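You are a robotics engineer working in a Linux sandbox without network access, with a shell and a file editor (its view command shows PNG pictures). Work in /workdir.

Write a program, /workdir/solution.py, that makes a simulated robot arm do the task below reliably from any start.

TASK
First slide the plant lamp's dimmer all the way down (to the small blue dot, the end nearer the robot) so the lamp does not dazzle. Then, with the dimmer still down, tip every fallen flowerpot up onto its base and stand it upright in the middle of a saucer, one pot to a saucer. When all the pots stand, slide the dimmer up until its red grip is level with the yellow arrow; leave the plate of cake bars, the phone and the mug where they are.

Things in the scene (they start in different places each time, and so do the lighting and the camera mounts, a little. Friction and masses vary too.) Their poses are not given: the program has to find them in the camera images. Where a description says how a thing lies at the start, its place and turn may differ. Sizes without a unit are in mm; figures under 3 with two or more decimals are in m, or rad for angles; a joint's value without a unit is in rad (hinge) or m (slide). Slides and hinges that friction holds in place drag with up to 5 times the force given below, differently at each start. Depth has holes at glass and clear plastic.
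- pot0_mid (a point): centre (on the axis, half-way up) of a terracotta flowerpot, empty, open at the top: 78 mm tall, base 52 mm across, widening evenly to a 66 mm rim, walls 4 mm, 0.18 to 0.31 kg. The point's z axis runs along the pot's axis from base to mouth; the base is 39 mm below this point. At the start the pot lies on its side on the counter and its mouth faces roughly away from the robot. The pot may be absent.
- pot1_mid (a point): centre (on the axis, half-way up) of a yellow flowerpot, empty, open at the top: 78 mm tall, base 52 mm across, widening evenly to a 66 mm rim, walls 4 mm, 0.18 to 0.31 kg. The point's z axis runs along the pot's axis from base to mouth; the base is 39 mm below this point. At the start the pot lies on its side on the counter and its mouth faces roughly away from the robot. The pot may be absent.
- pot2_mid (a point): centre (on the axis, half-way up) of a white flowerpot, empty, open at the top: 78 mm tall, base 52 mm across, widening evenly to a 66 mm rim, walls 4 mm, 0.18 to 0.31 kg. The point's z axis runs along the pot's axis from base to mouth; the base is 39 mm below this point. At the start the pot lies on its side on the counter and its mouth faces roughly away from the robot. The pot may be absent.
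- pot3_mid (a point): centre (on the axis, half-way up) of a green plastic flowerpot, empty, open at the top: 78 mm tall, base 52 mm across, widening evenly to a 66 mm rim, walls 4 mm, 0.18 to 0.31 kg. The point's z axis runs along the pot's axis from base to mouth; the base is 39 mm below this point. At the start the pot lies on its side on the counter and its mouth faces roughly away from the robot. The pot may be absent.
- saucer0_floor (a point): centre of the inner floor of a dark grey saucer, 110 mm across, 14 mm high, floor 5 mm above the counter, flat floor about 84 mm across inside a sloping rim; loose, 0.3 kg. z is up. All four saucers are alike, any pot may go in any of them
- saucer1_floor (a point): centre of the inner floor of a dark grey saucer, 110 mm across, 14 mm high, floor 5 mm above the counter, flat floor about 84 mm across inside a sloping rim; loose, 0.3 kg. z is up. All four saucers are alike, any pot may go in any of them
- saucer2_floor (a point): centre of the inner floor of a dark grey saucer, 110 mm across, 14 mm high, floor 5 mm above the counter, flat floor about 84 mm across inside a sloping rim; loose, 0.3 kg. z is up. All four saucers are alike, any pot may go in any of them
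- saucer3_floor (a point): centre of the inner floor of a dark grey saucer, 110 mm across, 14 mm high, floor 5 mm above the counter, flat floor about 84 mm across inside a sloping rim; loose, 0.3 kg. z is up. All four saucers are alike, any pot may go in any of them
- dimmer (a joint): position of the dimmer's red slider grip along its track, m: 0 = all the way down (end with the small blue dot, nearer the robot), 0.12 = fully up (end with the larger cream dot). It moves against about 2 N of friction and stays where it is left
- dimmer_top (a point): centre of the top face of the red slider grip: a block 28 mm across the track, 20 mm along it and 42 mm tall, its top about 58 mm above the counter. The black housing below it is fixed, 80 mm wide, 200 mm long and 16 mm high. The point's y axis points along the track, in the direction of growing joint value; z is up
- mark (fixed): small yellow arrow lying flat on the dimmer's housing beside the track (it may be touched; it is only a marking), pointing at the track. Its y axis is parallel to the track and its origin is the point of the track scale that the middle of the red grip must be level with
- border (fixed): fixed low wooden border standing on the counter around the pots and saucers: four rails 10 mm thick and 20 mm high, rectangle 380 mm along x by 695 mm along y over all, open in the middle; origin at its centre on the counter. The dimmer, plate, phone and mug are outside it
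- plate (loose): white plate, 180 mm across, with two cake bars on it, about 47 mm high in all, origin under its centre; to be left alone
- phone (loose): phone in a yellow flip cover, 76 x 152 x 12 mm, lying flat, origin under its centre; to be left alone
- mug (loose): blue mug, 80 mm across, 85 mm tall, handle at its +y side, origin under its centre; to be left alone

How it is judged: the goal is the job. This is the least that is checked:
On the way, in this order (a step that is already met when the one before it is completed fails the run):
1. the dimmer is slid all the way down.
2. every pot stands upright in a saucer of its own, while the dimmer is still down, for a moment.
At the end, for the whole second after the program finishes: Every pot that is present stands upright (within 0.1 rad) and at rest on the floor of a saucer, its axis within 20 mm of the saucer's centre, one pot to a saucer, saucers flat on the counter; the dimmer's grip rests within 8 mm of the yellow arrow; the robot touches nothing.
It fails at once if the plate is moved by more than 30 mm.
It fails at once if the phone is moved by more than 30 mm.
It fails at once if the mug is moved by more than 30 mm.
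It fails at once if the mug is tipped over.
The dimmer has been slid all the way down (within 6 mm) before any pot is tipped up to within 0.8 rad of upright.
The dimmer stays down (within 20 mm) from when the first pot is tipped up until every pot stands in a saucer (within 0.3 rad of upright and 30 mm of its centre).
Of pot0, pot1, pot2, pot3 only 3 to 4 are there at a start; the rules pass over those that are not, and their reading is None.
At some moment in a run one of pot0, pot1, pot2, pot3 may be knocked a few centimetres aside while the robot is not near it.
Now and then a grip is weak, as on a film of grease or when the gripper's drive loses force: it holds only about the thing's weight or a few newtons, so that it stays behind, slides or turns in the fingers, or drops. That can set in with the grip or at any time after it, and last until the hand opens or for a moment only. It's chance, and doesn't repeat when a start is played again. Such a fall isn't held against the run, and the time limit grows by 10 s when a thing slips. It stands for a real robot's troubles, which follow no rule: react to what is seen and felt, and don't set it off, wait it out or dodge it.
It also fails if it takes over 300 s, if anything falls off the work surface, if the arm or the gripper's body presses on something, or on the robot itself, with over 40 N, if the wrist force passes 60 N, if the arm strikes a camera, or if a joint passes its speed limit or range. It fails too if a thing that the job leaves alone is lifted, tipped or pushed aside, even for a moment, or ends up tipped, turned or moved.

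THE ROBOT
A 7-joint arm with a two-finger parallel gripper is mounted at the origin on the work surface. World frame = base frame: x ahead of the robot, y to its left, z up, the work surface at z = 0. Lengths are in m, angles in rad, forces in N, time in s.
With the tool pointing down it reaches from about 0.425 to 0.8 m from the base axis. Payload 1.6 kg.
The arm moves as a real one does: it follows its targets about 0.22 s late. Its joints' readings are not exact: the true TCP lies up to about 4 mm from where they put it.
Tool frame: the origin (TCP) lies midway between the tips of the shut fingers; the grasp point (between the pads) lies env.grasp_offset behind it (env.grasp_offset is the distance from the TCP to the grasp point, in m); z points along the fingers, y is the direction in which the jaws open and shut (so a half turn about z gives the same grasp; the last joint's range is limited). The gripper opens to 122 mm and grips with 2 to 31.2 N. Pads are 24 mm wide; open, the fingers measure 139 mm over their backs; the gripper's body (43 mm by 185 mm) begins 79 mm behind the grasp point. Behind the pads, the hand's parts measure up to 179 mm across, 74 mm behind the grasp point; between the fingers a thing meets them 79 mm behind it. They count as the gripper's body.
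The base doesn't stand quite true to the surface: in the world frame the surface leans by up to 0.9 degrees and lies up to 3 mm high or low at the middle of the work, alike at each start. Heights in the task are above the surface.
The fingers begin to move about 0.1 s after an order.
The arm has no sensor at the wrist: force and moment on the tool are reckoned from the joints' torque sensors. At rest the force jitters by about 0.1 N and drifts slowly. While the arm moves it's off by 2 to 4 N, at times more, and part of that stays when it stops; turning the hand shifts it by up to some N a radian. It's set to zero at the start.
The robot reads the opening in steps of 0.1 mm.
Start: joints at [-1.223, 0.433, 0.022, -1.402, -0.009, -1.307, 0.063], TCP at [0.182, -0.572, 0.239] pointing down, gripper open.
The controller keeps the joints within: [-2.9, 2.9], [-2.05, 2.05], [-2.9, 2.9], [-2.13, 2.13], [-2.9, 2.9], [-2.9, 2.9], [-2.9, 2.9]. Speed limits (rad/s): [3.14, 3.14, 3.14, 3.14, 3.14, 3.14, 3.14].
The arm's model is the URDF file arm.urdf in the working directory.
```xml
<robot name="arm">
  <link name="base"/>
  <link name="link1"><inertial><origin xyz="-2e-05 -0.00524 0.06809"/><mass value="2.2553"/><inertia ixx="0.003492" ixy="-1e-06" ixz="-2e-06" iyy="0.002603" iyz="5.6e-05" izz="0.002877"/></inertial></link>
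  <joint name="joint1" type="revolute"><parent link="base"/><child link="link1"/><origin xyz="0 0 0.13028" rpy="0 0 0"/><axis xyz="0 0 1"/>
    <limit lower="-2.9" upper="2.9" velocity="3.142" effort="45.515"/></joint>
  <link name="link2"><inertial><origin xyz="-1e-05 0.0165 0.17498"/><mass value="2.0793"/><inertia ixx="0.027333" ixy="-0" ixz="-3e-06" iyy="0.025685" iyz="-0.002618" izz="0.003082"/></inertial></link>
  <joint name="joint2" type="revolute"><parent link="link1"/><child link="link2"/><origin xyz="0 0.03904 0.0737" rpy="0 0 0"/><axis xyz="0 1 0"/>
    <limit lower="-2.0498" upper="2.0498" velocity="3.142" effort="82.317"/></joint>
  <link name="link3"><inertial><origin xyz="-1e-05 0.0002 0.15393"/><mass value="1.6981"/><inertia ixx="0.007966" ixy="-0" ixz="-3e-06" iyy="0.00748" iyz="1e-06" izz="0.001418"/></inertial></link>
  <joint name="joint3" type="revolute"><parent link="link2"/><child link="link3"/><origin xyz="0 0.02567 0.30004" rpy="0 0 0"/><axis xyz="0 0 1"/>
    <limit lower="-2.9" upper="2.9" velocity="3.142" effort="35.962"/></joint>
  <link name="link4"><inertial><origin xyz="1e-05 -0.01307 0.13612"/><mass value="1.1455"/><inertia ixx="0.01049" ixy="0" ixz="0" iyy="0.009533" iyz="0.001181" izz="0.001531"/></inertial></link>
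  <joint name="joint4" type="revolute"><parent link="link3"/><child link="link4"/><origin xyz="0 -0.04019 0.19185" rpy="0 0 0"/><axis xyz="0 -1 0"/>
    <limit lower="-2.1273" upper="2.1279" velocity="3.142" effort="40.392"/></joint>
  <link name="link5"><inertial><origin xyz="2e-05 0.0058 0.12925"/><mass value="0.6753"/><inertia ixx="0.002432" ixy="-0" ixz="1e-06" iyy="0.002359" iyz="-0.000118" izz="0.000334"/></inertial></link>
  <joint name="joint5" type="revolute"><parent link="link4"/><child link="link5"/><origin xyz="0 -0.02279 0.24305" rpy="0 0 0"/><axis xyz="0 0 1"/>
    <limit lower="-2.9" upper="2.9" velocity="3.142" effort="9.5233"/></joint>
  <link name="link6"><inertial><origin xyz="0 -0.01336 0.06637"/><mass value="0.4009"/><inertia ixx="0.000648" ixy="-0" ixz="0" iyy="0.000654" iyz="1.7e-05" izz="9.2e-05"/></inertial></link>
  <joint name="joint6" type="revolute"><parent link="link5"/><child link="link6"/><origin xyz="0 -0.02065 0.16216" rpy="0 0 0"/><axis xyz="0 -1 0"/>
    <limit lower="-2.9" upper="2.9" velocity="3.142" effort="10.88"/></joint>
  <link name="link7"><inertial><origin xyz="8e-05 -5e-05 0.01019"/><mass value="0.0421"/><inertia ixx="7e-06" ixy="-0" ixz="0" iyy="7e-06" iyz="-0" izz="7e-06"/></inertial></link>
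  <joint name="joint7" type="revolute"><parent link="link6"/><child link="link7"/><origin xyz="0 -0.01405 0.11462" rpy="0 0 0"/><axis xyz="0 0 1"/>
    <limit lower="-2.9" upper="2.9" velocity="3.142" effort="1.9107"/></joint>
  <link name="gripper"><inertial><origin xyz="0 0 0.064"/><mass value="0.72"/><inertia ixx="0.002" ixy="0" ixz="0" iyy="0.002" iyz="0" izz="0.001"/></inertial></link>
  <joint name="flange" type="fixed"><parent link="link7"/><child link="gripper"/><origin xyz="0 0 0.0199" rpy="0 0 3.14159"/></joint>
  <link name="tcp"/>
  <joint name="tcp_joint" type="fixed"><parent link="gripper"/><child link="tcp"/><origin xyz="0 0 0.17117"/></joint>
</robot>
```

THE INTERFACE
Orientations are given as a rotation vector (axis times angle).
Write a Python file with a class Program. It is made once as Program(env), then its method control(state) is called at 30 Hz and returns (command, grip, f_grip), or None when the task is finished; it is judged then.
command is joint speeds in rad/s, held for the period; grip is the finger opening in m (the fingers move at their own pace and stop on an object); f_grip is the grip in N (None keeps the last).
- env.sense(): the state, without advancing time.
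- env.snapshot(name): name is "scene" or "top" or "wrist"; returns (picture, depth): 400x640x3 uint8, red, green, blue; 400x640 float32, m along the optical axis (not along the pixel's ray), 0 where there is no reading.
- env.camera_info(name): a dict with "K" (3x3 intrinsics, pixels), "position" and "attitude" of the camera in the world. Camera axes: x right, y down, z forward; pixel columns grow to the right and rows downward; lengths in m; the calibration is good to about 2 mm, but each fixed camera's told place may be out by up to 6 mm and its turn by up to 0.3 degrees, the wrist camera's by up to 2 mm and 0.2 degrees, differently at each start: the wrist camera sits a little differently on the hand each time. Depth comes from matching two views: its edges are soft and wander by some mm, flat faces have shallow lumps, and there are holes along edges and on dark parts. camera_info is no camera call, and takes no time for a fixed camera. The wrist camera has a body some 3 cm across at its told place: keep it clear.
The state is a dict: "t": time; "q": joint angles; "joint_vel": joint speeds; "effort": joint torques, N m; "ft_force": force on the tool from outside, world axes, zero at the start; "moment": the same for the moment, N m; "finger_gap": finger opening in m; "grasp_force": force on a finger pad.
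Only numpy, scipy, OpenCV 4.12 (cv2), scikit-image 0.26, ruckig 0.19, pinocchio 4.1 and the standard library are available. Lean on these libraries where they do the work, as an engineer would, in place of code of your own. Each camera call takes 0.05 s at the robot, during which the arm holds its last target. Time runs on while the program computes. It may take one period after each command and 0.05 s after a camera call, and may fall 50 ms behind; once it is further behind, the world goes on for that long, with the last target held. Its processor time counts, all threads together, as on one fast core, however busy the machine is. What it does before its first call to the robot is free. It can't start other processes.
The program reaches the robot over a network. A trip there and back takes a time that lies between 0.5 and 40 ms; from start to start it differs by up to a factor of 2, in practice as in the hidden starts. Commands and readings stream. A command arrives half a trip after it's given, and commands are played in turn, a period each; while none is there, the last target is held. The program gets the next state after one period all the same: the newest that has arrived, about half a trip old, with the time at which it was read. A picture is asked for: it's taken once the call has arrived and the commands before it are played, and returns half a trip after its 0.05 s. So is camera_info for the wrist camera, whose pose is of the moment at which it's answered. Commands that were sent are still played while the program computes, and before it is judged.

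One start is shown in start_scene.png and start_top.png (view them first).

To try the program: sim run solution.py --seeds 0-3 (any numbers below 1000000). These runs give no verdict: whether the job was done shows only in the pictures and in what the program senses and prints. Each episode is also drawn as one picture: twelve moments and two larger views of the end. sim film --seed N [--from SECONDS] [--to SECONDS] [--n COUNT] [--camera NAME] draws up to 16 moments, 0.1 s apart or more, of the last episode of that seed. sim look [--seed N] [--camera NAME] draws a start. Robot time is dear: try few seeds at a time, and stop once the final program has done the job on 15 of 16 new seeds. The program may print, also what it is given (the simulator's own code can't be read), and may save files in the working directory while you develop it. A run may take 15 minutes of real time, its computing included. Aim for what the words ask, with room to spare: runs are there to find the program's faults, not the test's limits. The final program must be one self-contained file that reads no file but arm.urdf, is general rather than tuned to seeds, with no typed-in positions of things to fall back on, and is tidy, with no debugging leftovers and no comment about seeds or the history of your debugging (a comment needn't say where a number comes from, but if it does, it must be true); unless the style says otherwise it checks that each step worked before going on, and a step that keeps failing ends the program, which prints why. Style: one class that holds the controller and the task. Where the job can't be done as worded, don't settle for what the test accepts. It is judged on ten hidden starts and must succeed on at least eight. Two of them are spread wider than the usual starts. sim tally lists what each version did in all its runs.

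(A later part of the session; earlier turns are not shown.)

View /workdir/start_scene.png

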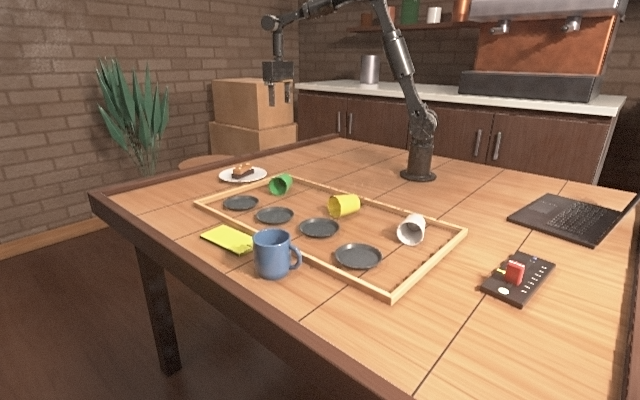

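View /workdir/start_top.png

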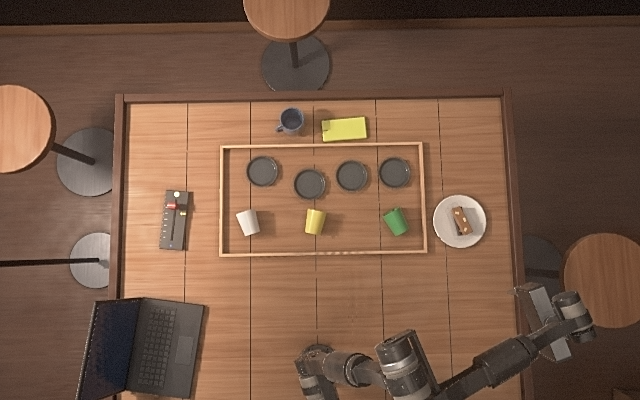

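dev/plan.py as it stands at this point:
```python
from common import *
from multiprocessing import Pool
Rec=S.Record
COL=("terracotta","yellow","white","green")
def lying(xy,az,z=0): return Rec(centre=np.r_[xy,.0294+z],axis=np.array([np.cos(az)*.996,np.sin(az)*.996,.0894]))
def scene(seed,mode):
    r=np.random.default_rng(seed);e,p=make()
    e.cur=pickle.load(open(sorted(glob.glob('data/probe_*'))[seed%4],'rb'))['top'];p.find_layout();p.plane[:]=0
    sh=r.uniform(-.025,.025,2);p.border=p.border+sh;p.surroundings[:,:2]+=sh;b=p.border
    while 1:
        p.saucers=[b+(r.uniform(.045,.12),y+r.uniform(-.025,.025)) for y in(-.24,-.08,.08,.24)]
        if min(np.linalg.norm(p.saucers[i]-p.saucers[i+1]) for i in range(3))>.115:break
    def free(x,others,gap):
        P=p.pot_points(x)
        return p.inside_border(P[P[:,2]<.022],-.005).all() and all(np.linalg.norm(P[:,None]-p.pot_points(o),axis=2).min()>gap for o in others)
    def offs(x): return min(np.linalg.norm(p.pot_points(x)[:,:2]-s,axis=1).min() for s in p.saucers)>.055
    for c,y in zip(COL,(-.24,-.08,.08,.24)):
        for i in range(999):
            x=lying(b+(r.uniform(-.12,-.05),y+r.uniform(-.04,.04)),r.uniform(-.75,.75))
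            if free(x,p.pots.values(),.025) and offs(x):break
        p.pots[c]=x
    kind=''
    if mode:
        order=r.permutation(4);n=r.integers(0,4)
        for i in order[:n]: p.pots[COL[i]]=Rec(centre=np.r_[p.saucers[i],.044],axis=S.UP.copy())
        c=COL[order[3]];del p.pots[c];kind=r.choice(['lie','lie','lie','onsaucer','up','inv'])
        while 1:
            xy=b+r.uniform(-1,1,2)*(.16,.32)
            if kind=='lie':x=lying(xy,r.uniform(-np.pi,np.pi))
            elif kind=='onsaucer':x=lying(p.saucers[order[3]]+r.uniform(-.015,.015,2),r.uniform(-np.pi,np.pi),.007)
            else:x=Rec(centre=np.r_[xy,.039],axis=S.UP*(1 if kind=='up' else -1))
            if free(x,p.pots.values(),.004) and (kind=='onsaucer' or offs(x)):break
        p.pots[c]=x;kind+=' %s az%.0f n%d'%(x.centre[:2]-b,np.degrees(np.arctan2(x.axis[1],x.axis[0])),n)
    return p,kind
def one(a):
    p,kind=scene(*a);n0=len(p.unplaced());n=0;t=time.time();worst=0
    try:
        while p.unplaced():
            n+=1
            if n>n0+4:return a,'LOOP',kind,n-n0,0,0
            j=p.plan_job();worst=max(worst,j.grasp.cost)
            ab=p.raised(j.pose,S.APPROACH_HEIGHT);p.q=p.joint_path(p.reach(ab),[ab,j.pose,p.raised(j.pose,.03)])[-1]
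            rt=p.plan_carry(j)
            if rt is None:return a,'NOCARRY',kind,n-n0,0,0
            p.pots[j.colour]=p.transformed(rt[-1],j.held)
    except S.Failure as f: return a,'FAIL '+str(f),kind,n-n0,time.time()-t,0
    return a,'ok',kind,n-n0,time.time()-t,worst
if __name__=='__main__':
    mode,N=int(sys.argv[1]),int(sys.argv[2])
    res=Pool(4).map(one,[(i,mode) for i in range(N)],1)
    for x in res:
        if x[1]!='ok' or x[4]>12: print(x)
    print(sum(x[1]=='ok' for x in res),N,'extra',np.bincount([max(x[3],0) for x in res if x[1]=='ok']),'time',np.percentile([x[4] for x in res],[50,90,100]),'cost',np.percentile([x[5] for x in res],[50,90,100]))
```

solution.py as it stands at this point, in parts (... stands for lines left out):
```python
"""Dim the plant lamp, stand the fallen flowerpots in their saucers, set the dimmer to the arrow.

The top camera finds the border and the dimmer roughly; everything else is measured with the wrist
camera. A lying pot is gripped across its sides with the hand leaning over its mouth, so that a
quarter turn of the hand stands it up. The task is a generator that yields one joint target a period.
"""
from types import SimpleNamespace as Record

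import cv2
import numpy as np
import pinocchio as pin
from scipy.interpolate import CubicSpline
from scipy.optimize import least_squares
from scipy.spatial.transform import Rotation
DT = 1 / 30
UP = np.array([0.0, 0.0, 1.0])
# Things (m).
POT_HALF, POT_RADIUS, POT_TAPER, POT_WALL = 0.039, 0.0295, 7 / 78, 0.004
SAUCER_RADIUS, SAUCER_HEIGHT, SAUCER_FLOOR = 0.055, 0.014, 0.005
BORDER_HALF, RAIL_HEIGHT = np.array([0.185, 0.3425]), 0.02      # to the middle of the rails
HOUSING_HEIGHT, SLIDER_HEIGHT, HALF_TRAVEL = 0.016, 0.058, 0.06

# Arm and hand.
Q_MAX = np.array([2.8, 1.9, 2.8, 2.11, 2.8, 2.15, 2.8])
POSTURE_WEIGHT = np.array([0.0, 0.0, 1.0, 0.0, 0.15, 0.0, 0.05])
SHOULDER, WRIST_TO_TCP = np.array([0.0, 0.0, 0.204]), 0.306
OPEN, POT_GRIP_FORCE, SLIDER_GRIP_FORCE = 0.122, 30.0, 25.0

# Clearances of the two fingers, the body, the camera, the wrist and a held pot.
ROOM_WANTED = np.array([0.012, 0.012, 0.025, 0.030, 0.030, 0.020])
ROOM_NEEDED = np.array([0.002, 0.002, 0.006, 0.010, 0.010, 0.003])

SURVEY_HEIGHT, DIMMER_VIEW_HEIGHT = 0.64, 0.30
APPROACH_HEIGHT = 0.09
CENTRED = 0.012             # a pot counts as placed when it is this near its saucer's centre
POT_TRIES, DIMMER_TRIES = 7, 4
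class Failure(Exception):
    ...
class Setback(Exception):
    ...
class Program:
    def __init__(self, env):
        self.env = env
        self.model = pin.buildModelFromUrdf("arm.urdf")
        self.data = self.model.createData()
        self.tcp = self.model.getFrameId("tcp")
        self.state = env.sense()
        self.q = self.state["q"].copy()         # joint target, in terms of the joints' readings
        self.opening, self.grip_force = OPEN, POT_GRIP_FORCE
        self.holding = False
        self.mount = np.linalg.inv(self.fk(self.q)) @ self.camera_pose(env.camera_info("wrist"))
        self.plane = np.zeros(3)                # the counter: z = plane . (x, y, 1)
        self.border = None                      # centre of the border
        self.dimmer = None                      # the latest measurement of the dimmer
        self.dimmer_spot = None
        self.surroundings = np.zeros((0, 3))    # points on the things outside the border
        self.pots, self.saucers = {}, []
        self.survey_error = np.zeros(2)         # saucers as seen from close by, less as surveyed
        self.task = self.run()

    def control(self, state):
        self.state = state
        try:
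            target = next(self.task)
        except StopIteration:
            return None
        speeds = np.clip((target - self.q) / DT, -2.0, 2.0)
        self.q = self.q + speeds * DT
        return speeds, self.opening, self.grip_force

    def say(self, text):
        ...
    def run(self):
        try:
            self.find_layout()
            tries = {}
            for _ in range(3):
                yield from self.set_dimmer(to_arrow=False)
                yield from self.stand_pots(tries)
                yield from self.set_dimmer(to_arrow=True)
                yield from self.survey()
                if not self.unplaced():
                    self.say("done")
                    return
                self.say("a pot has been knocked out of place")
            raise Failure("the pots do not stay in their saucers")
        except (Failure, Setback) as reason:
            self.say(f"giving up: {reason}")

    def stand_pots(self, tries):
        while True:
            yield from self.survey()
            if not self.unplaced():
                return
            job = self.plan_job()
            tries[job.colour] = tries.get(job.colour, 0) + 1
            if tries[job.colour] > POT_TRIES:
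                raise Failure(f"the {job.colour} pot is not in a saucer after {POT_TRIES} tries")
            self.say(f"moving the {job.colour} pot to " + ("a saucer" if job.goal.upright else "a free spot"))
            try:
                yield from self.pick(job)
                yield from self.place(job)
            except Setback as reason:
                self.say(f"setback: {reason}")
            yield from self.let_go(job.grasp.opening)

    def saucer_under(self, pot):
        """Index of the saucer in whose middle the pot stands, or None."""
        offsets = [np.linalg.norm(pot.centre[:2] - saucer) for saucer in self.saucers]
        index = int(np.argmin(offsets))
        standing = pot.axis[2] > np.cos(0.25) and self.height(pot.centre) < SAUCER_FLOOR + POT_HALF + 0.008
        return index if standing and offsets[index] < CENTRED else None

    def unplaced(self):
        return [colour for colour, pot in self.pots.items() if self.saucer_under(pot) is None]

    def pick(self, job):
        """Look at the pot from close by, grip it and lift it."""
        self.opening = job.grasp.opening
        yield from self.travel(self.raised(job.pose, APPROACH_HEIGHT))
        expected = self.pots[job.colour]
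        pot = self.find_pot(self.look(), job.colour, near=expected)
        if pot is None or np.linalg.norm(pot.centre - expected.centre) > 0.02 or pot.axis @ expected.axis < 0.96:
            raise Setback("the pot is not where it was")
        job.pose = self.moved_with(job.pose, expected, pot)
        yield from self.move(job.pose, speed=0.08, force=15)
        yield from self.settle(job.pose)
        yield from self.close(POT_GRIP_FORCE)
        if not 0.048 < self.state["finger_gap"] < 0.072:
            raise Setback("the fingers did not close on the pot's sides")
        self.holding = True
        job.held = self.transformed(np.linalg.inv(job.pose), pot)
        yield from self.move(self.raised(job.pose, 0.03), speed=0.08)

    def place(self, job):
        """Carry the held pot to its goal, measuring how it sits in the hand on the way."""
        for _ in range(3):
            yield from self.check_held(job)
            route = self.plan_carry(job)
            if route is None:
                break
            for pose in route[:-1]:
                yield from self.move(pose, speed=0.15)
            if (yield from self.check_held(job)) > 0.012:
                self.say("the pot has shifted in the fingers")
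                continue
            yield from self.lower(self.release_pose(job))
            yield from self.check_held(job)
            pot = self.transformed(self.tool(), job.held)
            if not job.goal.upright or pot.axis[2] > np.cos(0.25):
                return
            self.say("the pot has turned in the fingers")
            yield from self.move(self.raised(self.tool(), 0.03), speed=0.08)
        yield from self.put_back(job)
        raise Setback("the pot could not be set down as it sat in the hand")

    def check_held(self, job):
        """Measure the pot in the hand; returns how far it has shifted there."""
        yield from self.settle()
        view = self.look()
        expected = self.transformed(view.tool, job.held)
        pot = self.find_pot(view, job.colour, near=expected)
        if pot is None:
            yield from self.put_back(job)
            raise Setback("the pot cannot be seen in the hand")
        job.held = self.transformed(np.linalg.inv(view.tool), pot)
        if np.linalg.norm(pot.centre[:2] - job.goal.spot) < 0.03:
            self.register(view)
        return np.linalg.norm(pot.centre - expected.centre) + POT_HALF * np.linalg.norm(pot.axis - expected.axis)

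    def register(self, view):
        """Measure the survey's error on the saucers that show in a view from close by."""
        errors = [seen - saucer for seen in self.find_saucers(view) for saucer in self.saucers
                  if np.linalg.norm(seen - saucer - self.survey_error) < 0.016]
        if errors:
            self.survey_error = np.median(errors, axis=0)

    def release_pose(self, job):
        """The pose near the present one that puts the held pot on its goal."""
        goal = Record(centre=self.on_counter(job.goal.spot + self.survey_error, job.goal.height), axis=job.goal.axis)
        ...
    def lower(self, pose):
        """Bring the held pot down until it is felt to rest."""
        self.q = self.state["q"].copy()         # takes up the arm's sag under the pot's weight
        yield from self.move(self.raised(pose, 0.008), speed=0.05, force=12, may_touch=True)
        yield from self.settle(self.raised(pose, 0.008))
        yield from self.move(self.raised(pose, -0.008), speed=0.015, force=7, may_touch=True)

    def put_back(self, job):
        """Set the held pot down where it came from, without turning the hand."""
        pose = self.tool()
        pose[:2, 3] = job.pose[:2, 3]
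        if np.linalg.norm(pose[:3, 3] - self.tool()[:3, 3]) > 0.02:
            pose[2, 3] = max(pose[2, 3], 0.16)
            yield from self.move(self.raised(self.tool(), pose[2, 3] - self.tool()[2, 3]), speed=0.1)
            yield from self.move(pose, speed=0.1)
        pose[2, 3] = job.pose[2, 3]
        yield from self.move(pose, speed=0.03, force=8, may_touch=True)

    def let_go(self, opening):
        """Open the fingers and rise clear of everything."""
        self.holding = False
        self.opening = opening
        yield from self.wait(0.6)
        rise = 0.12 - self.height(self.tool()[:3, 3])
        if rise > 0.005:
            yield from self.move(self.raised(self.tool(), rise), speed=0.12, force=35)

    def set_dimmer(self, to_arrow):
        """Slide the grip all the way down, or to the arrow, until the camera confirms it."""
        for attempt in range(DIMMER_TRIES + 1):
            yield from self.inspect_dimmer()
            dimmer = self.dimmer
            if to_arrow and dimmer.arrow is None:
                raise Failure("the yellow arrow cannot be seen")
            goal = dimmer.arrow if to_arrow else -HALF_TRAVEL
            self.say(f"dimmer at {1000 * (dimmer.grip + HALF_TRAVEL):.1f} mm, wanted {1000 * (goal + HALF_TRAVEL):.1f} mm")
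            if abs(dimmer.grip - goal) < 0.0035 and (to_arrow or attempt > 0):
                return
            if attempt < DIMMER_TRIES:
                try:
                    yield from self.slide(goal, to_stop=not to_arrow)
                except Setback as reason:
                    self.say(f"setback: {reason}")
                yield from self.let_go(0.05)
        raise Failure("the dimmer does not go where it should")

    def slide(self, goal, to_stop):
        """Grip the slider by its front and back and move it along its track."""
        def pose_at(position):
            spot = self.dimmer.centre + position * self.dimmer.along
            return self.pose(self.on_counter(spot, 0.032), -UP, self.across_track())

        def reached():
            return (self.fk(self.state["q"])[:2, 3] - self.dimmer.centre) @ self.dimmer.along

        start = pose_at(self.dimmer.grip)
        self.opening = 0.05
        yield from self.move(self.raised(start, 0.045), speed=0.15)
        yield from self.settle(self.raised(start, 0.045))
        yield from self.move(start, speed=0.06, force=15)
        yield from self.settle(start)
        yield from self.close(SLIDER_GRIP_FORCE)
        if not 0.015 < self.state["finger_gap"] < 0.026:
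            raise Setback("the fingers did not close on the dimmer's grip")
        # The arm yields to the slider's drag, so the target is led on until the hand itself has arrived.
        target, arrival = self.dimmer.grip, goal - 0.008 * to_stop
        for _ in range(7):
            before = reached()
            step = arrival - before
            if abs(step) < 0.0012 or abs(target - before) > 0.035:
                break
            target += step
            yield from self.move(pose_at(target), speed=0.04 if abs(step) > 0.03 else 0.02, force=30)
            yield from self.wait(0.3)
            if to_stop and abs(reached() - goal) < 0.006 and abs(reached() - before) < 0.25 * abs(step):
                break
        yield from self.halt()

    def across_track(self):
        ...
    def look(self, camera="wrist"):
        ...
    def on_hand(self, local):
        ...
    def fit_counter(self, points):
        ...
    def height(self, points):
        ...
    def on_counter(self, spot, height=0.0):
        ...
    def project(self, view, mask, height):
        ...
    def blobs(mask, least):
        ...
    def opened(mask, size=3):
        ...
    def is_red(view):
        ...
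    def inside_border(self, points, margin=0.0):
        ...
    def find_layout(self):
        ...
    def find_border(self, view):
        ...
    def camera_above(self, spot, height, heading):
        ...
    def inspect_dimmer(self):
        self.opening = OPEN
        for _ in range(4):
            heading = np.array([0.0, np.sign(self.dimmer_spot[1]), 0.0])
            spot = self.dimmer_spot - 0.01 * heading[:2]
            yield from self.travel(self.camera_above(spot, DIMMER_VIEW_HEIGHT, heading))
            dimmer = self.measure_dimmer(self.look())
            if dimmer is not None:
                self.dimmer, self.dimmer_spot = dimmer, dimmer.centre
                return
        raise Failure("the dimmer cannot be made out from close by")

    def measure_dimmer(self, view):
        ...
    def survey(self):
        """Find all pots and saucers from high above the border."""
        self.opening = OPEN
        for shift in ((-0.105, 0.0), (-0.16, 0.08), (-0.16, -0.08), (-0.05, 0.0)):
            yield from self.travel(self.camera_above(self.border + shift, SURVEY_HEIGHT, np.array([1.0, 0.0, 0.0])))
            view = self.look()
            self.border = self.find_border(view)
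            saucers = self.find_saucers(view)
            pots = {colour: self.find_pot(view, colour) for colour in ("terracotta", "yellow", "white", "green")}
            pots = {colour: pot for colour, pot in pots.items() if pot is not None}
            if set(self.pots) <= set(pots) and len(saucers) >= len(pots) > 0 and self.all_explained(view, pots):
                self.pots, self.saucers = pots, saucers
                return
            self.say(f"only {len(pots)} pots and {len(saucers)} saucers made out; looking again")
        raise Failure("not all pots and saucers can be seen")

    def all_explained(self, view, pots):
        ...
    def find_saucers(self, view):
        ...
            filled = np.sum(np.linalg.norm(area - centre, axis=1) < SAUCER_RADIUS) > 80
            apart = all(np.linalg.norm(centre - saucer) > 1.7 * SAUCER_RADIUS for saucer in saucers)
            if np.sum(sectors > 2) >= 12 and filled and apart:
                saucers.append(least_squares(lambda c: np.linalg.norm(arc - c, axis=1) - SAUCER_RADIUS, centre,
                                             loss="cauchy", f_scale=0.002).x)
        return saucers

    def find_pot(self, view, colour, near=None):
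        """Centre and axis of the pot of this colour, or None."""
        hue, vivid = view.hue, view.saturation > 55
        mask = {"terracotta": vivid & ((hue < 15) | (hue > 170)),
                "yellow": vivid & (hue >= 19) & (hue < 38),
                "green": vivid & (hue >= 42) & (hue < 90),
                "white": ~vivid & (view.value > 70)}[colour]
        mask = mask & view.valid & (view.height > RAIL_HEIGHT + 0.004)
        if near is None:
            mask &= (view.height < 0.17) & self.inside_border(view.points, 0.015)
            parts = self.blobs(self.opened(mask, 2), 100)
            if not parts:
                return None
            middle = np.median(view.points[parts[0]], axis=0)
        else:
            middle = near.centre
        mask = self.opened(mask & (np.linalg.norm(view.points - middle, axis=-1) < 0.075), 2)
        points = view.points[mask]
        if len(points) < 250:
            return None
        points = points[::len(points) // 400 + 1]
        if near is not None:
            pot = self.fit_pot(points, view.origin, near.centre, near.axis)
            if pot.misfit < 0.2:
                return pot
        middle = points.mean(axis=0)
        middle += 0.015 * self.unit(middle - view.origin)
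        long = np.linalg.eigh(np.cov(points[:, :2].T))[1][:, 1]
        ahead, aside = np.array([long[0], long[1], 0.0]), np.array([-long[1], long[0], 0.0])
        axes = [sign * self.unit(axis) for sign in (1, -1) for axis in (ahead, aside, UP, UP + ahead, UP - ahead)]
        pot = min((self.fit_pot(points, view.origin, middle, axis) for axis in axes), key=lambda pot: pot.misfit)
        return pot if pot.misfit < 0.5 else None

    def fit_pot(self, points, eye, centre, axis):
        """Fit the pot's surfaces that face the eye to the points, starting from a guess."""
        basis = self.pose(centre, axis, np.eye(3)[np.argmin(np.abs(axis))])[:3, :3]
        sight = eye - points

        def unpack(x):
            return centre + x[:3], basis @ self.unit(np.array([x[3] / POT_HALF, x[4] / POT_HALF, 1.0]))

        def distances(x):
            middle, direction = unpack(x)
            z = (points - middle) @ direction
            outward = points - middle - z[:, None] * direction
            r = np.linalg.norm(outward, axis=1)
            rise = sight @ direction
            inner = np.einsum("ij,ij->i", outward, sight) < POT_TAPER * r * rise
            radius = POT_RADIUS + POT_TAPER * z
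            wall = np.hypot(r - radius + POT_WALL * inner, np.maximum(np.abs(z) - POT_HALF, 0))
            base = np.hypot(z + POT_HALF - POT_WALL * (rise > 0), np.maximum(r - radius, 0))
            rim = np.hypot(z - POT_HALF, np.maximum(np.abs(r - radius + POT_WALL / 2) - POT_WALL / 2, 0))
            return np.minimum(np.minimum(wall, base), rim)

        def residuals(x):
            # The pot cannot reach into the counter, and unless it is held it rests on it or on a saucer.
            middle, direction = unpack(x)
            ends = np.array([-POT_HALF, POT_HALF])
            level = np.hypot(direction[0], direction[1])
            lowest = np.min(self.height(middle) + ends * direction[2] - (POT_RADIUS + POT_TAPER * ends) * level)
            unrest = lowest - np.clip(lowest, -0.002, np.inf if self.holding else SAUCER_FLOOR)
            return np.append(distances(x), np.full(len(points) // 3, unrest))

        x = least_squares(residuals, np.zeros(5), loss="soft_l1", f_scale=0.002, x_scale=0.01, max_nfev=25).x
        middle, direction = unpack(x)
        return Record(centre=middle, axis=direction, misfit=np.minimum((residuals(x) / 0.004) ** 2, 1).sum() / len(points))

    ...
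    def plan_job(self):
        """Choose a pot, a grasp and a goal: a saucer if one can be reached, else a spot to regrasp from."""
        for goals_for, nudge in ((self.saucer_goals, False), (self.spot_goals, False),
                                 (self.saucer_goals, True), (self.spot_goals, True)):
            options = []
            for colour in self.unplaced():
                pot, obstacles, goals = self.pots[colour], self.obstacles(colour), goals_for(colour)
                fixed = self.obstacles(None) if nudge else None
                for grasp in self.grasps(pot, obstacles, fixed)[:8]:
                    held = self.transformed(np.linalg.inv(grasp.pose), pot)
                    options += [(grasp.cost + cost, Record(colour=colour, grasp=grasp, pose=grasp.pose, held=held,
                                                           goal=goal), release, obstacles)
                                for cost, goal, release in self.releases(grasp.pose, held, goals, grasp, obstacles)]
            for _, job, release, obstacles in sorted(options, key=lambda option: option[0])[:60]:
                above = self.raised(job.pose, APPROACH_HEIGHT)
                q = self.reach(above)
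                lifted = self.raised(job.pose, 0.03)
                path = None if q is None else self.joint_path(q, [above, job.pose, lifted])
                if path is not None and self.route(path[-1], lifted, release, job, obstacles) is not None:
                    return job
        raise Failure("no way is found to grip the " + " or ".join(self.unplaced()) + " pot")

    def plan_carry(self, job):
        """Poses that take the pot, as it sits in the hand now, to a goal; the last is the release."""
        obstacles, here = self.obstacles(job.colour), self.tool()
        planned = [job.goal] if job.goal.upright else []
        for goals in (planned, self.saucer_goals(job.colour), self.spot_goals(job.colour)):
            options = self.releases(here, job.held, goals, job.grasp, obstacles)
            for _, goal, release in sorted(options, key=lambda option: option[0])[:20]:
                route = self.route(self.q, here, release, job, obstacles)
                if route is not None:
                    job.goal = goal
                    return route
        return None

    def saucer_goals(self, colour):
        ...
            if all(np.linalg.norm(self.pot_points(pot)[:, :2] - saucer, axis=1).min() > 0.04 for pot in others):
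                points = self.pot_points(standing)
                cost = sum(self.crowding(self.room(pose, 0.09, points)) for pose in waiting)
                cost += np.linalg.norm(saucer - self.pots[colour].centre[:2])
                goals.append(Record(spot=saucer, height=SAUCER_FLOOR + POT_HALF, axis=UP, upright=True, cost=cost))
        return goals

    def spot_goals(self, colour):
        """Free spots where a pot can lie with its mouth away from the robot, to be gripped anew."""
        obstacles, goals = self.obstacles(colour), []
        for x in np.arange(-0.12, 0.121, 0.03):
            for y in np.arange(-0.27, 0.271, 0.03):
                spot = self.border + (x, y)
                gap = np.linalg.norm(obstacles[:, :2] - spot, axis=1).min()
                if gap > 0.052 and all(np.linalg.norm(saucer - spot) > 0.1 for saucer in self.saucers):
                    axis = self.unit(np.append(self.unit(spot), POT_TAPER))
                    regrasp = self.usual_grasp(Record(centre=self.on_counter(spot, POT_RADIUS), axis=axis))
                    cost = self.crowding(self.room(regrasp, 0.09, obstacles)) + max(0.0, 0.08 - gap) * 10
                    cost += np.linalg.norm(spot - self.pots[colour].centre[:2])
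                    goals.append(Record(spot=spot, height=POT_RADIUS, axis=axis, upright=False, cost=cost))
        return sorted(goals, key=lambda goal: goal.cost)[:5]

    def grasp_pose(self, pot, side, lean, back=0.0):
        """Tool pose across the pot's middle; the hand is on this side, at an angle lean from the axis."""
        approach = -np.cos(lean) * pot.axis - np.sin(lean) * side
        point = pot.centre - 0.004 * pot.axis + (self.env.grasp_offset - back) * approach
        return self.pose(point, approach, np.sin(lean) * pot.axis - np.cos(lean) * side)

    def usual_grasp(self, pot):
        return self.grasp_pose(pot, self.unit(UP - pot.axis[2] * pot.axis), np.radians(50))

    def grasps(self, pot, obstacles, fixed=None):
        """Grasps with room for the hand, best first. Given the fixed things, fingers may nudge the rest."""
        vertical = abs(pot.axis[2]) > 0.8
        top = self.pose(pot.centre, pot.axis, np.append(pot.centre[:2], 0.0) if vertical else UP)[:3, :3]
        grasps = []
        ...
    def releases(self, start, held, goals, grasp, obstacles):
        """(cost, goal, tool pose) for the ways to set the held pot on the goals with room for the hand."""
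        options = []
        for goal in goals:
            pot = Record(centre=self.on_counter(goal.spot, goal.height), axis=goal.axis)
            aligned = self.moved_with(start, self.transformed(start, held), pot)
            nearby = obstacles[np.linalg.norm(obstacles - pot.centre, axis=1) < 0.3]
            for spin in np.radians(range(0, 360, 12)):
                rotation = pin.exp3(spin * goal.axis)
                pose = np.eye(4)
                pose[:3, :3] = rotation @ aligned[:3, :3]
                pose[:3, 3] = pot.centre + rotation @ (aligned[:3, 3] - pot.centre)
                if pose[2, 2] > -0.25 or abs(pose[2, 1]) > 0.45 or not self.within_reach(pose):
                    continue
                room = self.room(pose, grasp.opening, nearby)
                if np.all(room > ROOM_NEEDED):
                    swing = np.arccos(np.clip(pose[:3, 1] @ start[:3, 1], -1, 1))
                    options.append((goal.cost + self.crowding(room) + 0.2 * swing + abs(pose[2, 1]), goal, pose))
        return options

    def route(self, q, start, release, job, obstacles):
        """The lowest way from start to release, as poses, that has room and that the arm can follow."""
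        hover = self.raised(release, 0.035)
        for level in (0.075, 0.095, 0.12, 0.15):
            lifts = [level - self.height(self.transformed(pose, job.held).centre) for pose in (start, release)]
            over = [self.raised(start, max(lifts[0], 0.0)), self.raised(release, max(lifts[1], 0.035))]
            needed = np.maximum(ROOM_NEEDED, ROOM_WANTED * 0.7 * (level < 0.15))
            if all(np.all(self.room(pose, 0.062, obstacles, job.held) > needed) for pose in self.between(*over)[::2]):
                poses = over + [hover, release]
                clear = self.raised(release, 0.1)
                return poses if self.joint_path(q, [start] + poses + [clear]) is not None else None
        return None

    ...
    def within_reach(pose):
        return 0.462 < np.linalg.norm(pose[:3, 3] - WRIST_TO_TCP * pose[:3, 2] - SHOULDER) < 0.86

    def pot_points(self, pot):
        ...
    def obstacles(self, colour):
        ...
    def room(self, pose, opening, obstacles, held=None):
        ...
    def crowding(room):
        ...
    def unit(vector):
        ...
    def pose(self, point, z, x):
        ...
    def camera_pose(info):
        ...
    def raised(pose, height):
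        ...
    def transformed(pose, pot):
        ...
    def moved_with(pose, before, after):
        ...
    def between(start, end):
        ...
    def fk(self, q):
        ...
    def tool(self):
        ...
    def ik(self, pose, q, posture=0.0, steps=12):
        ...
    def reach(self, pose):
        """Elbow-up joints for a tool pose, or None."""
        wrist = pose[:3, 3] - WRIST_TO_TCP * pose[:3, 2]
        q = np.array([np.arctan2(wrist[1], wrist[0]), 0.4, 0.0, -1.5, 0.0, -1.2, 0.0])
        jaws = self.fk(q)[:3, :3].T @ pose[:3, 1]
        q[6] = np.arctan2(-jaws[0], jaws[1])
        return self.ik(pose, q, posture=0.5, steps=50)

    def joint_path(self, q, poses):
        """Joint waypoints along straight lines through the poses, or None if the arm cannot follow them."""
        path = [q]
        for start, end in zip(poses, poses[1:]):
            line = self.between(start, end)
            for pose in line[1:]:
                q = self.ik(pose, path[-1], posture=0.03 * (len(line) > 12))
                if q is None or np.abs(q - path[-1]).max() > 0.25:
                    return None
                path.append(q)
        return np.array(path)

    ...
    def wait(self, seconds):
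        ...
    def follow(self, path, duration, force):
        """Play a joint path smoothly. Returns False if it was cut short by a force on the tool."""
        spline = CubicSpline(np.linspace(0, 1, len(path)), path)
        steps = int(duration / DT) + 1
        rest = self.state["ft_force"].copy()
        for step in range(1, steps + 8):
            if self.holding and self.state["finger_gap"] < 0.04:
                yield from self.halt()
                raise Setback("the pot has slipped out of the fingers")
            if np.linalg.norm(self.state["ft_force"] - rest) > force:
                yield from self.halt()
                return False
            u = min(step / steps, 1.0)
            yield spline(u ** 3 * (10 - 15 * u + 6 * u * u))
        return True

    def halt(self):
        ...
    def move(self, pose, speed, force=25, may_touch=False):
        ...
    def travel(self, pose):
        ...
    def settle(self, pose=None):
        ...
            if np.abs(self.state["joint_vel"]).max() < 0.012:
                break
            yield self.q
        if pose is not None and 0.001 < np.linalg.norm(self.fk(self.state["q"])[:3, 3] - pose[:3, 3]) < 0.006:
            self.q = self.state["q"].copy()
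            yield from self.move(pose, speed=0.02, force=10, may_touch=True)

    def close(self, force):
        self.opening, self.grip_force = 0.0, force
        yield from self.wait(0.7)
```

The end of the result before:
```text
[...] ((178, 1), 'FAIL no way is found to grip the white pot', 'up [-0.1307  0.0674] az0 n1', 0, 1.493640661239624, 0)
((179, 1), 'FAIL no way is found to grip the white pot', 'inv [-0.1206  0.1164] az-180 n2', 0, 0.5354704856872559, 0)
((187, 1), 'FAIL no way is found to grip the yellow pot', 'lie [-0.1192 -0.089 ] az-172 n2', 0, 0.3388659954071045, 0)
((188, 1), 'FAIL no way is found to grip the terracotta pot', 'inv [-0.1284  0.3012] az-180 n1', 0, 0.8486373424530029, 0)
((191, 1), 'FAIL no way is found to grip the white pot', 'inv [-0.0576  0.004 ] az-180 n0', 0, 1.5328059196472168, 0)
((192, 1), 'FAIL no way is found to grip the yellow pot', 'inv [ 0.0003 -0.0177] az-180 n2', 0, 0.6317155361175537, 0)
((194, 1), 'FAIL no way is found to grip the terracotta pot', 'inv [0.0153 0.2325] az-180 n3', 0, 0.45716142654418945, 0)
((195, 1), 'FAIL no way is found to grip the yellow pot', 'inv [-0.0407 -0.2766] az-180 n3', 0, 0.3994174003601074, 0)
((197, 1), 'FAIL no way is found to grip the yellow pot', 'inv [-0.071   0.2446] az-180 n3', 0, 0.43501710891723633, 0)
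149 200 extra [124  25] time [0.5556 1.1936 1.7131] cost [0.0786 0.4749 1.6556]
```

```bash
cd /workdir; python - <<'E'
s=open('solution.py').read()
a=s.index("    def spot_goals");b=s.index("    def grasp_pose")
s=s[:a]+'''    def spot_goals(self, colour):
        """Free spots where a pot can lie to be gripped anew, best with its mouth away from the robot."""
        obstacles, goals = self.obstacles(colour), []
        spots = [self.border + (x, y) for x in np.linspace(-0.12, 0.12, 9) for y in np.linspace(-0.27, 0.27, 19)]
        gaps = [min(np.linalg.norm(obstacles[:, :2] - spot, axis=1).min(),
                    np.linalg.norm(np.array(self.saucers) - spot, axis=1).min() - SAUCER_RADIUS) for spot in spots]
        for turn in (0.0, 0.7, -0.7, 1.3, -1.3):
            choices = []
            for spot, gap in zip(spots, gaps):
                if gap > 0.052:
                    heading = np.arctan2(spot[1], spot[0]) + turn
                    axis = self.unit(np.array([np.cos(heading), np.sin(heading), POT_TAPER]))
                    regrasp = self.usual_grasp(Record(centre=self.on_counter(spot, POT_RADIUS), axis=axis))
                    cost = self.crowding(self.room(regrasp, 0.09, obstacles)) + max(0.0, 0.08 - gap) * 10
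                    cost += np.linalg.norm(spot - self.pots[colour].centre[:2]) + 0.5 * abs(turn)
                    if self.within_reach(regrasp):
                        choices.append(Record(spot=spot, height=POT_RADIUS, axis=axis, upright=False, cost=cost))
            choices.sort(key=lambda goal: goal.cost)
            for _ in range(4):
                goals += choices[:1]
                choices = [goal for goal in choices if np.linalg.norm(goal.spot - goals[-1].spot) > 0.07]
        return goals

'''+s[b:]
s=s.replace('''        pot = self.find_pot(self.look(), job.colour, near=expected)
''','''        view = self.look()
        if expected.axis[2] > 0.8:
            self.register(view)
        pot = self.find_pot(view, job.colour, near=expected)
''')
open('solution.py','w').write(s)
E
cat > dev/pd.py <<'E'
from plan import *
import collections
for sd in sys.argv[1:]:
    p,kind=scene(int(sd),1);print(kind)
    cnt=collections.Counter();oi=p.ik
    def ik(pose,q,posture=0.,steps=12):
        r=oi(pose,q,posture,steps)
        if r is None:
            old=S.Q_MAX;S.Q_MAX=np.ones(7)*9;r2=oi(pose,q,posture,steps);S.Q_MAX=old
            cnt[(steps,'noconv' if r2 is None else str(np.where(abs(r2)>=old)[0]+1))]+=1
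        return r
    p.ik=ik
    try:
        for i in range(6):
            if not p.unplaced():break
            cnt.clear();j=p.plan_job();print(j.colour,j.goal.upright,cnt)
            ab=p.raised(j.pose,S.APPROACH_HEIGHT);p.q=p.joint_path(p.reach(ab),[ab,j.pose,p.raised(j.pose,.03)])[-1]
            p.pots[j.colour]=p.transformed(p.plan_carry(j)[-1],j.held)
    except S.Failure:
        c=p.unplaced()[0];g=p.grasps(p.pots[c],p.obstacles(c));print('fail',cnt,len(g),len(p.spot_goals(c)),len(p.saucer_goals(c)))
E
export OMP_NUM_THREADS=1 OPENBLAS_NUM_THREADS=1; python dev/pd.py 109 113 172 178 38 187;python dev/plan.py 1 200
```

```text
up [-0.1374 -0.141 ] az0 n3
fail Counter({(50, '[7]'): 228, (12, '[7]'): 12}) 56 20 1
up [-0.1305 -0.0061] az0 n3
fail Counter({(50, '[7]'): 206, (12, '[7]'): 34}) 42 20 1
up [-0.1333 -0.0013] az0 n2
white True Counter()
fail Counter({(50, '[7]'): 206, (12, '[7]'): 34}) 43 20 1
up [-0.1307  0.0674] az0 n1
terracotta True Counter()
yellow True Counter({(50, '[7]'): 3, (12, '[7]'): 2})
fail Counter({(50, '[7]'): 176, (12, '[7]'): 64}) 56 20 1
lie [-0.1279  0.0289] az150 n1
yellow True Counter()
terracotta True Counter()
white False Counter()
white True Counter()
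lie [-0.1192 -0.089 ] az-172 n2
white True Counter()
yellow False Counter({(50, '[7]'): 7, (12, '[4]'): 1})
yellow True Counter()
((72, 1), 'FAIL no way is found to grip the white pot', 'lie [-0.0089 -0.0077] az167 n3', 0, 0.7179501056671143, 0)
((109, 1), 'FAIL no way is found to grip the white pot', 'up [-0.1374 -0.141 ] az0 n3', 0, 0.9665825366973877, 0)
((113, 1), 'FAIL no way is found to grip the green pot', 'up [-0.1305 -0.0061] az0 n3', 0, 0.9558758735656738, 0)
((172, 1), 'FAIL no way is found to grip the green pot', 'up [-0.1333 -0.0013] az0 n2', 0, 1.213186264038086, 0)
((178, 1), 'FAIL no way is found to grip the white pot', 'up [-0.1307  0.0674] az0 n1', 0, 1.7322015762329102, 0)
195 200 extra [124  71] time [0.7143 1.5148 1.7473] cost [0.2602 0.5275 1.6556]
```

```bash
cd /workdir; python - <<'E'
s=open('solution.py').read()
def rep(a,b):
    global s
    assert s.count(a)==1,(s.count(a),a)
    s=s.replace(a,b)
def block(a,b,new):
    global s
    i=s.index(a);j=s.index(b,i);s=s[:i]+new+s[j:]
rep("Q_MAX = np.array([2.8, 1.9, 2.8, 2.11, 2.8, 2.15, 2.8])","Q_MAX = np.array([2.8, 1.9, 2.8, 2.105, 2.8, 2.2, 2.84])\nQ_PLANNED = Q_MAX - (0.1, 0.1, 0.1, 0.025, 0.1, 0.1, 0.12)      # leaves room for corrections on the way")
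rep("return 0.462 <","return 0.466 <")
block("    def stand_pots","    def saucer_under",'''    def stand_pots(self, tries):
        while True:
            for _ in range(3):
                yield from self.survey()
                if not self.unplaced():
                    return
                job = self.plan_job()
                if job is not None:
                    break
            else:
                raise Failure("no way is found to grip the " + " or the ".join(self.unplaced()) + " pot")
            tries[job.colour] += 1
            if tries[job.colour] > POT_TRIES:
                raise Failure(f"the {job.colour} pot is not in a saucer after {POT_TRIES} tries")
            self.say(f"moving the {job.colour} pot to " + ("a saucer" if job.goal.upright else "a free spot"))
            try:
                yield from self.pick(job)
                yield from self.place(job)
            except Setback as reason:
                self.say(f"setback: {reason}")
                with suppress(Setback):
                    yield from self.put_back(job)
            yield from self.let_go(job.grasp.opening)

''')
rep("tries = {}","tries = Counter()")
rep("from types import","from collections import Counter\nfrom contextlib import suppress\nfrom types import")
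rep('''        self.holding = True
        job.held = self.transformed(np.linalg.inv(job.pose), pot)
        yield from self.move(self.raised(job.pose, 0.03), speed=0.08)
''','''        self.holding = True
        job.held = self.transformed(np.linalg.inv(job.pose), pot)
        yield from self.move(self.raised(job.pose, 0.03), speed=0.08)
        yield from self.check_held(job)
        if self.lowest(self.transformed(self.tool(), job.held)) < self.lowest(pot) + 0.012:
            raise Setback("the pot has stayed behind")
''')
block("    def place(","    def register",'''    def place(self, job):
        """Carry the held pot to its goal, measuring how it sits in the hand on the way."""
        for _ in range(4):
            route = self.plan_carry(job)
            if route is None:
                break
            for pose in route[:-1]:
                yield from self.move(pose, speed=0.15)
            if (yield from self.check_held(job)) > 0.012:
                self.say("the pot has shifted in the fingers")
                continue
            yield from self.lower(self.release_pose(job))
            yield from self.check_held(job)
            pot = self.transformed(self.tool(), job.held)
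            if not job.goal.upright or pot.axis[2] > np.cos(0.25):
                return
            self.say("the pot has turned in the fingers")
            yield from self.move(self.raised(self.tool(), 0.04), speed=0.08)
            yield from self.check_held(job)
        raise Setback("the pot cannot be set down as it sits in the hand")

    def check_held(self, job):
        """Measure the pot in the hand; returns how far it has shifted there."""
        yield from self.settle()
        self.check_fingers()
        view = self.look()
        expected = self.transformed(view.tool, job.held)
        pot = self.find_pot(view, job.colour, near=expected)
        if pot is None:
            raise Setback("the pot cannot be seen in the hand")
        job.held = self.transformed(np.linalg.inv(view.tool), pot)
        if np.linalg.norm(pot.centre[:2] - job.goal.spot) < 0.03:
            self.register(view)
        return np.linalg.norm(pot.centre - expected.centre) + POT_HALF * np.linalg.norm(pot.axis - expected.axis)

    def check_fingers(self):
        if self.holding and self.state["finger_gap"] < 0.04:
            self.holding = False
            raise Setback("the pot has slipped out of the fingers")

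''')
block("    def put_back","    def set_dimmer",'''    def put_back(self, job):
        """If the pot is still held in the air, set it down where it came from, without turning the hand."""
        if not self.holding:
            return
        pot = self.transformed(self.tool(), job.held)
        clearance = self.lowest(pot)
        if clearance < 0.015:
            return
        way = self.pots[job.colour].centre[:2] - pot.centre[:2]
        if np.linalg.norm(way) > 0.02:
            pose = self.raised(self.tool(), 0.1 - clearance)
            clearance = 0.1
            yield from self.move(pose, speed=0.1)
            pose[:2, 3] += way
            yield from self.move(pose, speed=0.1)
        yield from self.move(self.raised(self.tool(), -clearance), speed=0.03, force=8, may_touch=True)

    def let_go(self, opening):
        """Open the fingers and rise clear of everything."""
        self.holding = False
        yield from self.set_fingers(opening)
        rise = 0.13 - self.height(self.tool()[:3, 3])
        if rise > 0.005:
            yield from self.move(self.raised(self.tool(), rise), speed=0.12, force=35)

''')
block("    def close(self","\0" if 0 else "        yield from self.wait(0.7)\n",'''    def set_fingers(self, opening):
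        """Order an opening and wait until the fingers have stopped."""
        self.opening = opening
        yield from self.wait(0.3)
        for _ in range(12):
            gap = self.state["finger_gap"]
            yield from self.wait(0.17)
            if abs(self.state["finger_gap"] - gap) < 0.0003:
                return

    def grip(self, least, most):
        """Close the fingers and check that they hold something of this width firmly."""
        yield from self.set_fingers(0.0)
        if not least < self.state["finger_gap"] < most:
            raise Setback(f"the fingers closed to {1000 * self.state['finger_gap']:.0f} mm")
        if self.state["grasp_force"] < GRIP_FORCE / 2:
            raise Setback("the grip is weak")
''')
rep("        yield from self.wait(0.7)\n","")
rep('''        yield from self.close(POT_GRIP_FORCE)
        if not 0.048 < self.state["finger_gap"] < 0.072:
            raise Setback("the fingers did not close on the pot's sides")
''','''        yield from self.grip(0.048, 0.072)
''')
rep('''        yield from self.close(SLIDER_GRIP_FORCE)
        if not 0.015 < self.state["finger_gap"] < 0.026:
            raise Setback("the fingers did not close on the dimmer's grip")
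''','''        yield from self.grip(0.015, 0.026)
''')
rep("OPEN, POT_GRIP_FORCE, SLIDER_GRIP_FORCE = 0.122, 30.0, 25.0","OPEN, GRIP_FORCE = 0.122, 30.0")
rep("self.opening, self.grip_force = OPEN, POT_GRIP_FORCE","self.opening = OPEN")
rep("self.opening, self.grip_force\n","self.opening, GRIP_FORCE\n")
rep('''            if self.holding and self.state["finger_gap"] < 0.04:
                yield from self.halt()
                raise Setback("the pot has slipped out of the fingers")
''','''            if self.holding and self.state["finger_gap"] < 0.04:
                yield from self.halt()
                self.check_fingers()
''')
rep('''            ends = np.array([-POT_HALF, POT_HALF])
            level = np.hypot(direction[0], direction[1])
            lowest = np.min(self.height(middle) + ends * direction[2] - (POT_RADIUS + POT_TAPER * ends) * level)
''','''            lowest = self.lowest(Record(centre=middle, axis=direction))
''')
rep('''    def fit_pot(''','''    def lowest(self, pot):
        """Height of a pot's lowest point above the counter."""
        ends = np.array([-POT_HALF, POT_HALF])
        level = np.hypot(pot.axis[0], pot.axis[1])
        return np.min(self.height(pot.centre) + ends * pot.axis[2] - (POT_RADIUS + POT_TAPER * ends) * level)

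    def fit_pot(''')
rep('''        mask = mask & view.valid & (view.height > RAIL_HEIGHT + 0.004)
''','''        mask = mask & view.valid & (view.height > RAIL_HEIGHT + 0.004) & self.inside_border(view.points, 0.03)
''')
rep("self.inside_border(view.points, 0.015)","self.inside_border(view.points, -0.003)")
rep('''            pots = {colour: self.find_pot(view, colour) for colour in ("terracotta", "yellow", "white", "green")}
            pots = {colour: pot for colour, pot in pots.items() if pot is not None}
''','''            pots = self.find_pots(view)
''')
rep('''    def find_pot(self''','''    def find_pots(self, view):
        """The pots by colour. Where two colours give the same pot, one is a highlight or a tint on it."""
        found = [(colour, self.find_pot(view, colour)) for colour in ("terracotta", "yellow", "white", "green")]
        pots = {}
        for colour, pot in sorted((item for item in found if item[1]), key=lambda item: -item[1].pixels):
            if all(np.linalg.norm(pot.centre - other.centre) > 0.04 for other in pots.values()):
                pots[colour] = pot
        return pots

    def find_pot(self''')
rep('''        return pot if pot.misfit < 0.5 else None''','''        pot.pixels = mask.sum()
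        return pot if pot.misfit < 0.55 else None''')
block("            options = []\n            for colour in self.unplaced():","    def plan_carry",'''            options = []
            for colour in self.unplaced():
                pot, obstacles, goals = self.pots[colour], self.obstacles(colour), goals_for(colour)
                grasps = self.grasps(pot, obstacles, self.obstacles(None) if nudge else None)
                for grasp in islice(filter(self.solve_grasp, grasps), 10):
                    held = self.transformed(np.linalg.inv(grasp.pose), pot)
                    releases = self.releases(grasp.pose, held, goals, grasp, obstacles)
                    for cost, goal, release in releases[:12]:
                        job = Record(colour=colour, grasp=grasp, pose=grasp.pose, held=held, goal=goal)
                        options.append((grasp.cost + cost, job, release, obstacles))
            for _, job, release, obstacles in sorted(options, key=lambda option: option[0])[:120]:
                if self.route(job.grasp.q, self.raised(job.pose, 0.03), release, job, obstacles) is not None:
                    return job
        return None

    def solve_grasp(self, grasp):
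        """Whether the arm can make this grasp; notes its joints once the pot is lifted."""
        poses = [self.raised(grasp.pose, height) for height in (APPROACH_HEIGHT, 0.0, 0.03)]
        q = self.reach(poses[0])
        path = None if q is None else self.joint_path(q, poses, Q_PLANNED)
        grasp.q = None if path is None else path[-1]
        return path is not None

''')
rep("from types import","from itertools import islice\nfrom types import")
rep('''            options = self.releases(here, job.held, goals, job.grasp, obstacles)
            for _, goal, release in sorted(options, key=lambda option: option[0])[:20]:
''','''            for _, goal, release in self.releases(here, job.held, goals, job.grasp, obstacles)[:30]:
''')
rep('''abs(pose[2, 1]), goal, pose))
        return options''','''abs(pose[2, 1]), goal, pose))
        return sorted(options, key=lambda option: option[0])''')
rep("with room for the hand.\"\"\"\n        options","with room, best first.\"\"\"\n        options")
rep("[start] + poses + [clear]) is not None","[start] + poses + [clear], Q_PLANNED) is not None")
rep("def joint_path(self, q, poses):","def joint_path(self, q, poses, limits=Q_MAX):")
rep("if q is None or np.abs(q - path[-1]).max() > 0.25:","if q is None or np.any(np.abs(q) > limits) or np.abs(q - path[-1]).max() > 0.25:")
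rep("        planned = [job.goal] if job.goal.upright else []\n        for goals in (planned, self.saucer_goals(job.colour), self.spot_goals(job.colour)):\n            for _, goal, release in self.releases(here, job.held, goals, job.grasp",
"        for goals_for in (lambda colour: [job.goal] * job.goal.upright, self.saucer_goals, self.spot_goals):\n            for _, goal, release in self.releases(here, job.held, goals_for(job.colour), job.grasp")
open('solution.py','w').write(s)
t=open('dev/plan.py').read()
t=t.replace("j=p.plan_job();worst","j=p.plan_job()\n            if j is None: raise S.Failure('noplan')\n            worst")
t=t.replace("            p.pots[j.colour]=p.transformed(rt[-1],j.held)\n","""            qs=p.reach(p.camera_above(p.border+(-.105,0),S.SURVEY_HEIGHT,np.array([1.,0,0])))
            def trav(a,b):
                ob=np.vstack([p.obstacles(None)]+[p.pot_points(x) for x in p.pots.values()])
                return min(p.room(p.fk(q),.122,ob).min() for q in np.linspace(a,b,40))
            c1=trav(qs,p.reach(ab))
            qe=p.joint_path(p.q,[p.fk(p.q)]+rt+[p.raised(rt[-1],.13-rt[-1][2,3])])[-1]
            p.pots[j.colour]=p.transformed(rt[-1],j.held)
            c2=trav(qe,qs)
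            if min(c1,c2)<.008: print('travel',a,round(c1,3),round(c2,3))
""")
open('dev/plan.py','w').write(t)
E
export OMP_NUM_THREADS=1 OPENBLAS_NUM_THREADS=1; python dev/plan.py 0 100;python dev/plan.py 1 400
```

```text
travel (24, 0) 0.062 0.006
100 100 extra [100] time [1.3381 1.3965 1.4796] cost [0.0471 0.1496 0.2972]
travel (6, 1) 0.06 -0.004
travel (13, 1) 0.066 -0.004
travel (36, 1) 0.048 -0.004
travel (62, 1) 0.062 -0.004
travel (209, 1) 0.066 -0.002
travel (229, 1) 0.066 -0.004
travel (321, 1) 0.045 -0.004
travel (51, 1) 0.027 -0.003
travel (120, 1) 0.065 0.006
travel (166, 1) 0.027 -0.004
travel (207, 1) 0.027 0.005
travel (232, 1) 0.066 -0.004
travel (294, 1) 0.046 -0.003
travel (69, 1) 0.066 -0.004
travel (127, 1) 0.044 -0.004
travel (342, 1) 0.065 -0.004
travel (372, 1) 0.043 -0.004
travel (23, 1) 0.029 -0.004
travel (289, 1) 0.041 -0.004
travel (301, 1) 0.066 -0.003
travel (347, 1) 0.065 -0.002
travel (364, 1) 0.065 0.008
400 400 extra [267 133] time [0.6854 1.4293 1.8542] cost [0.2739 0.63   1.7276]
```

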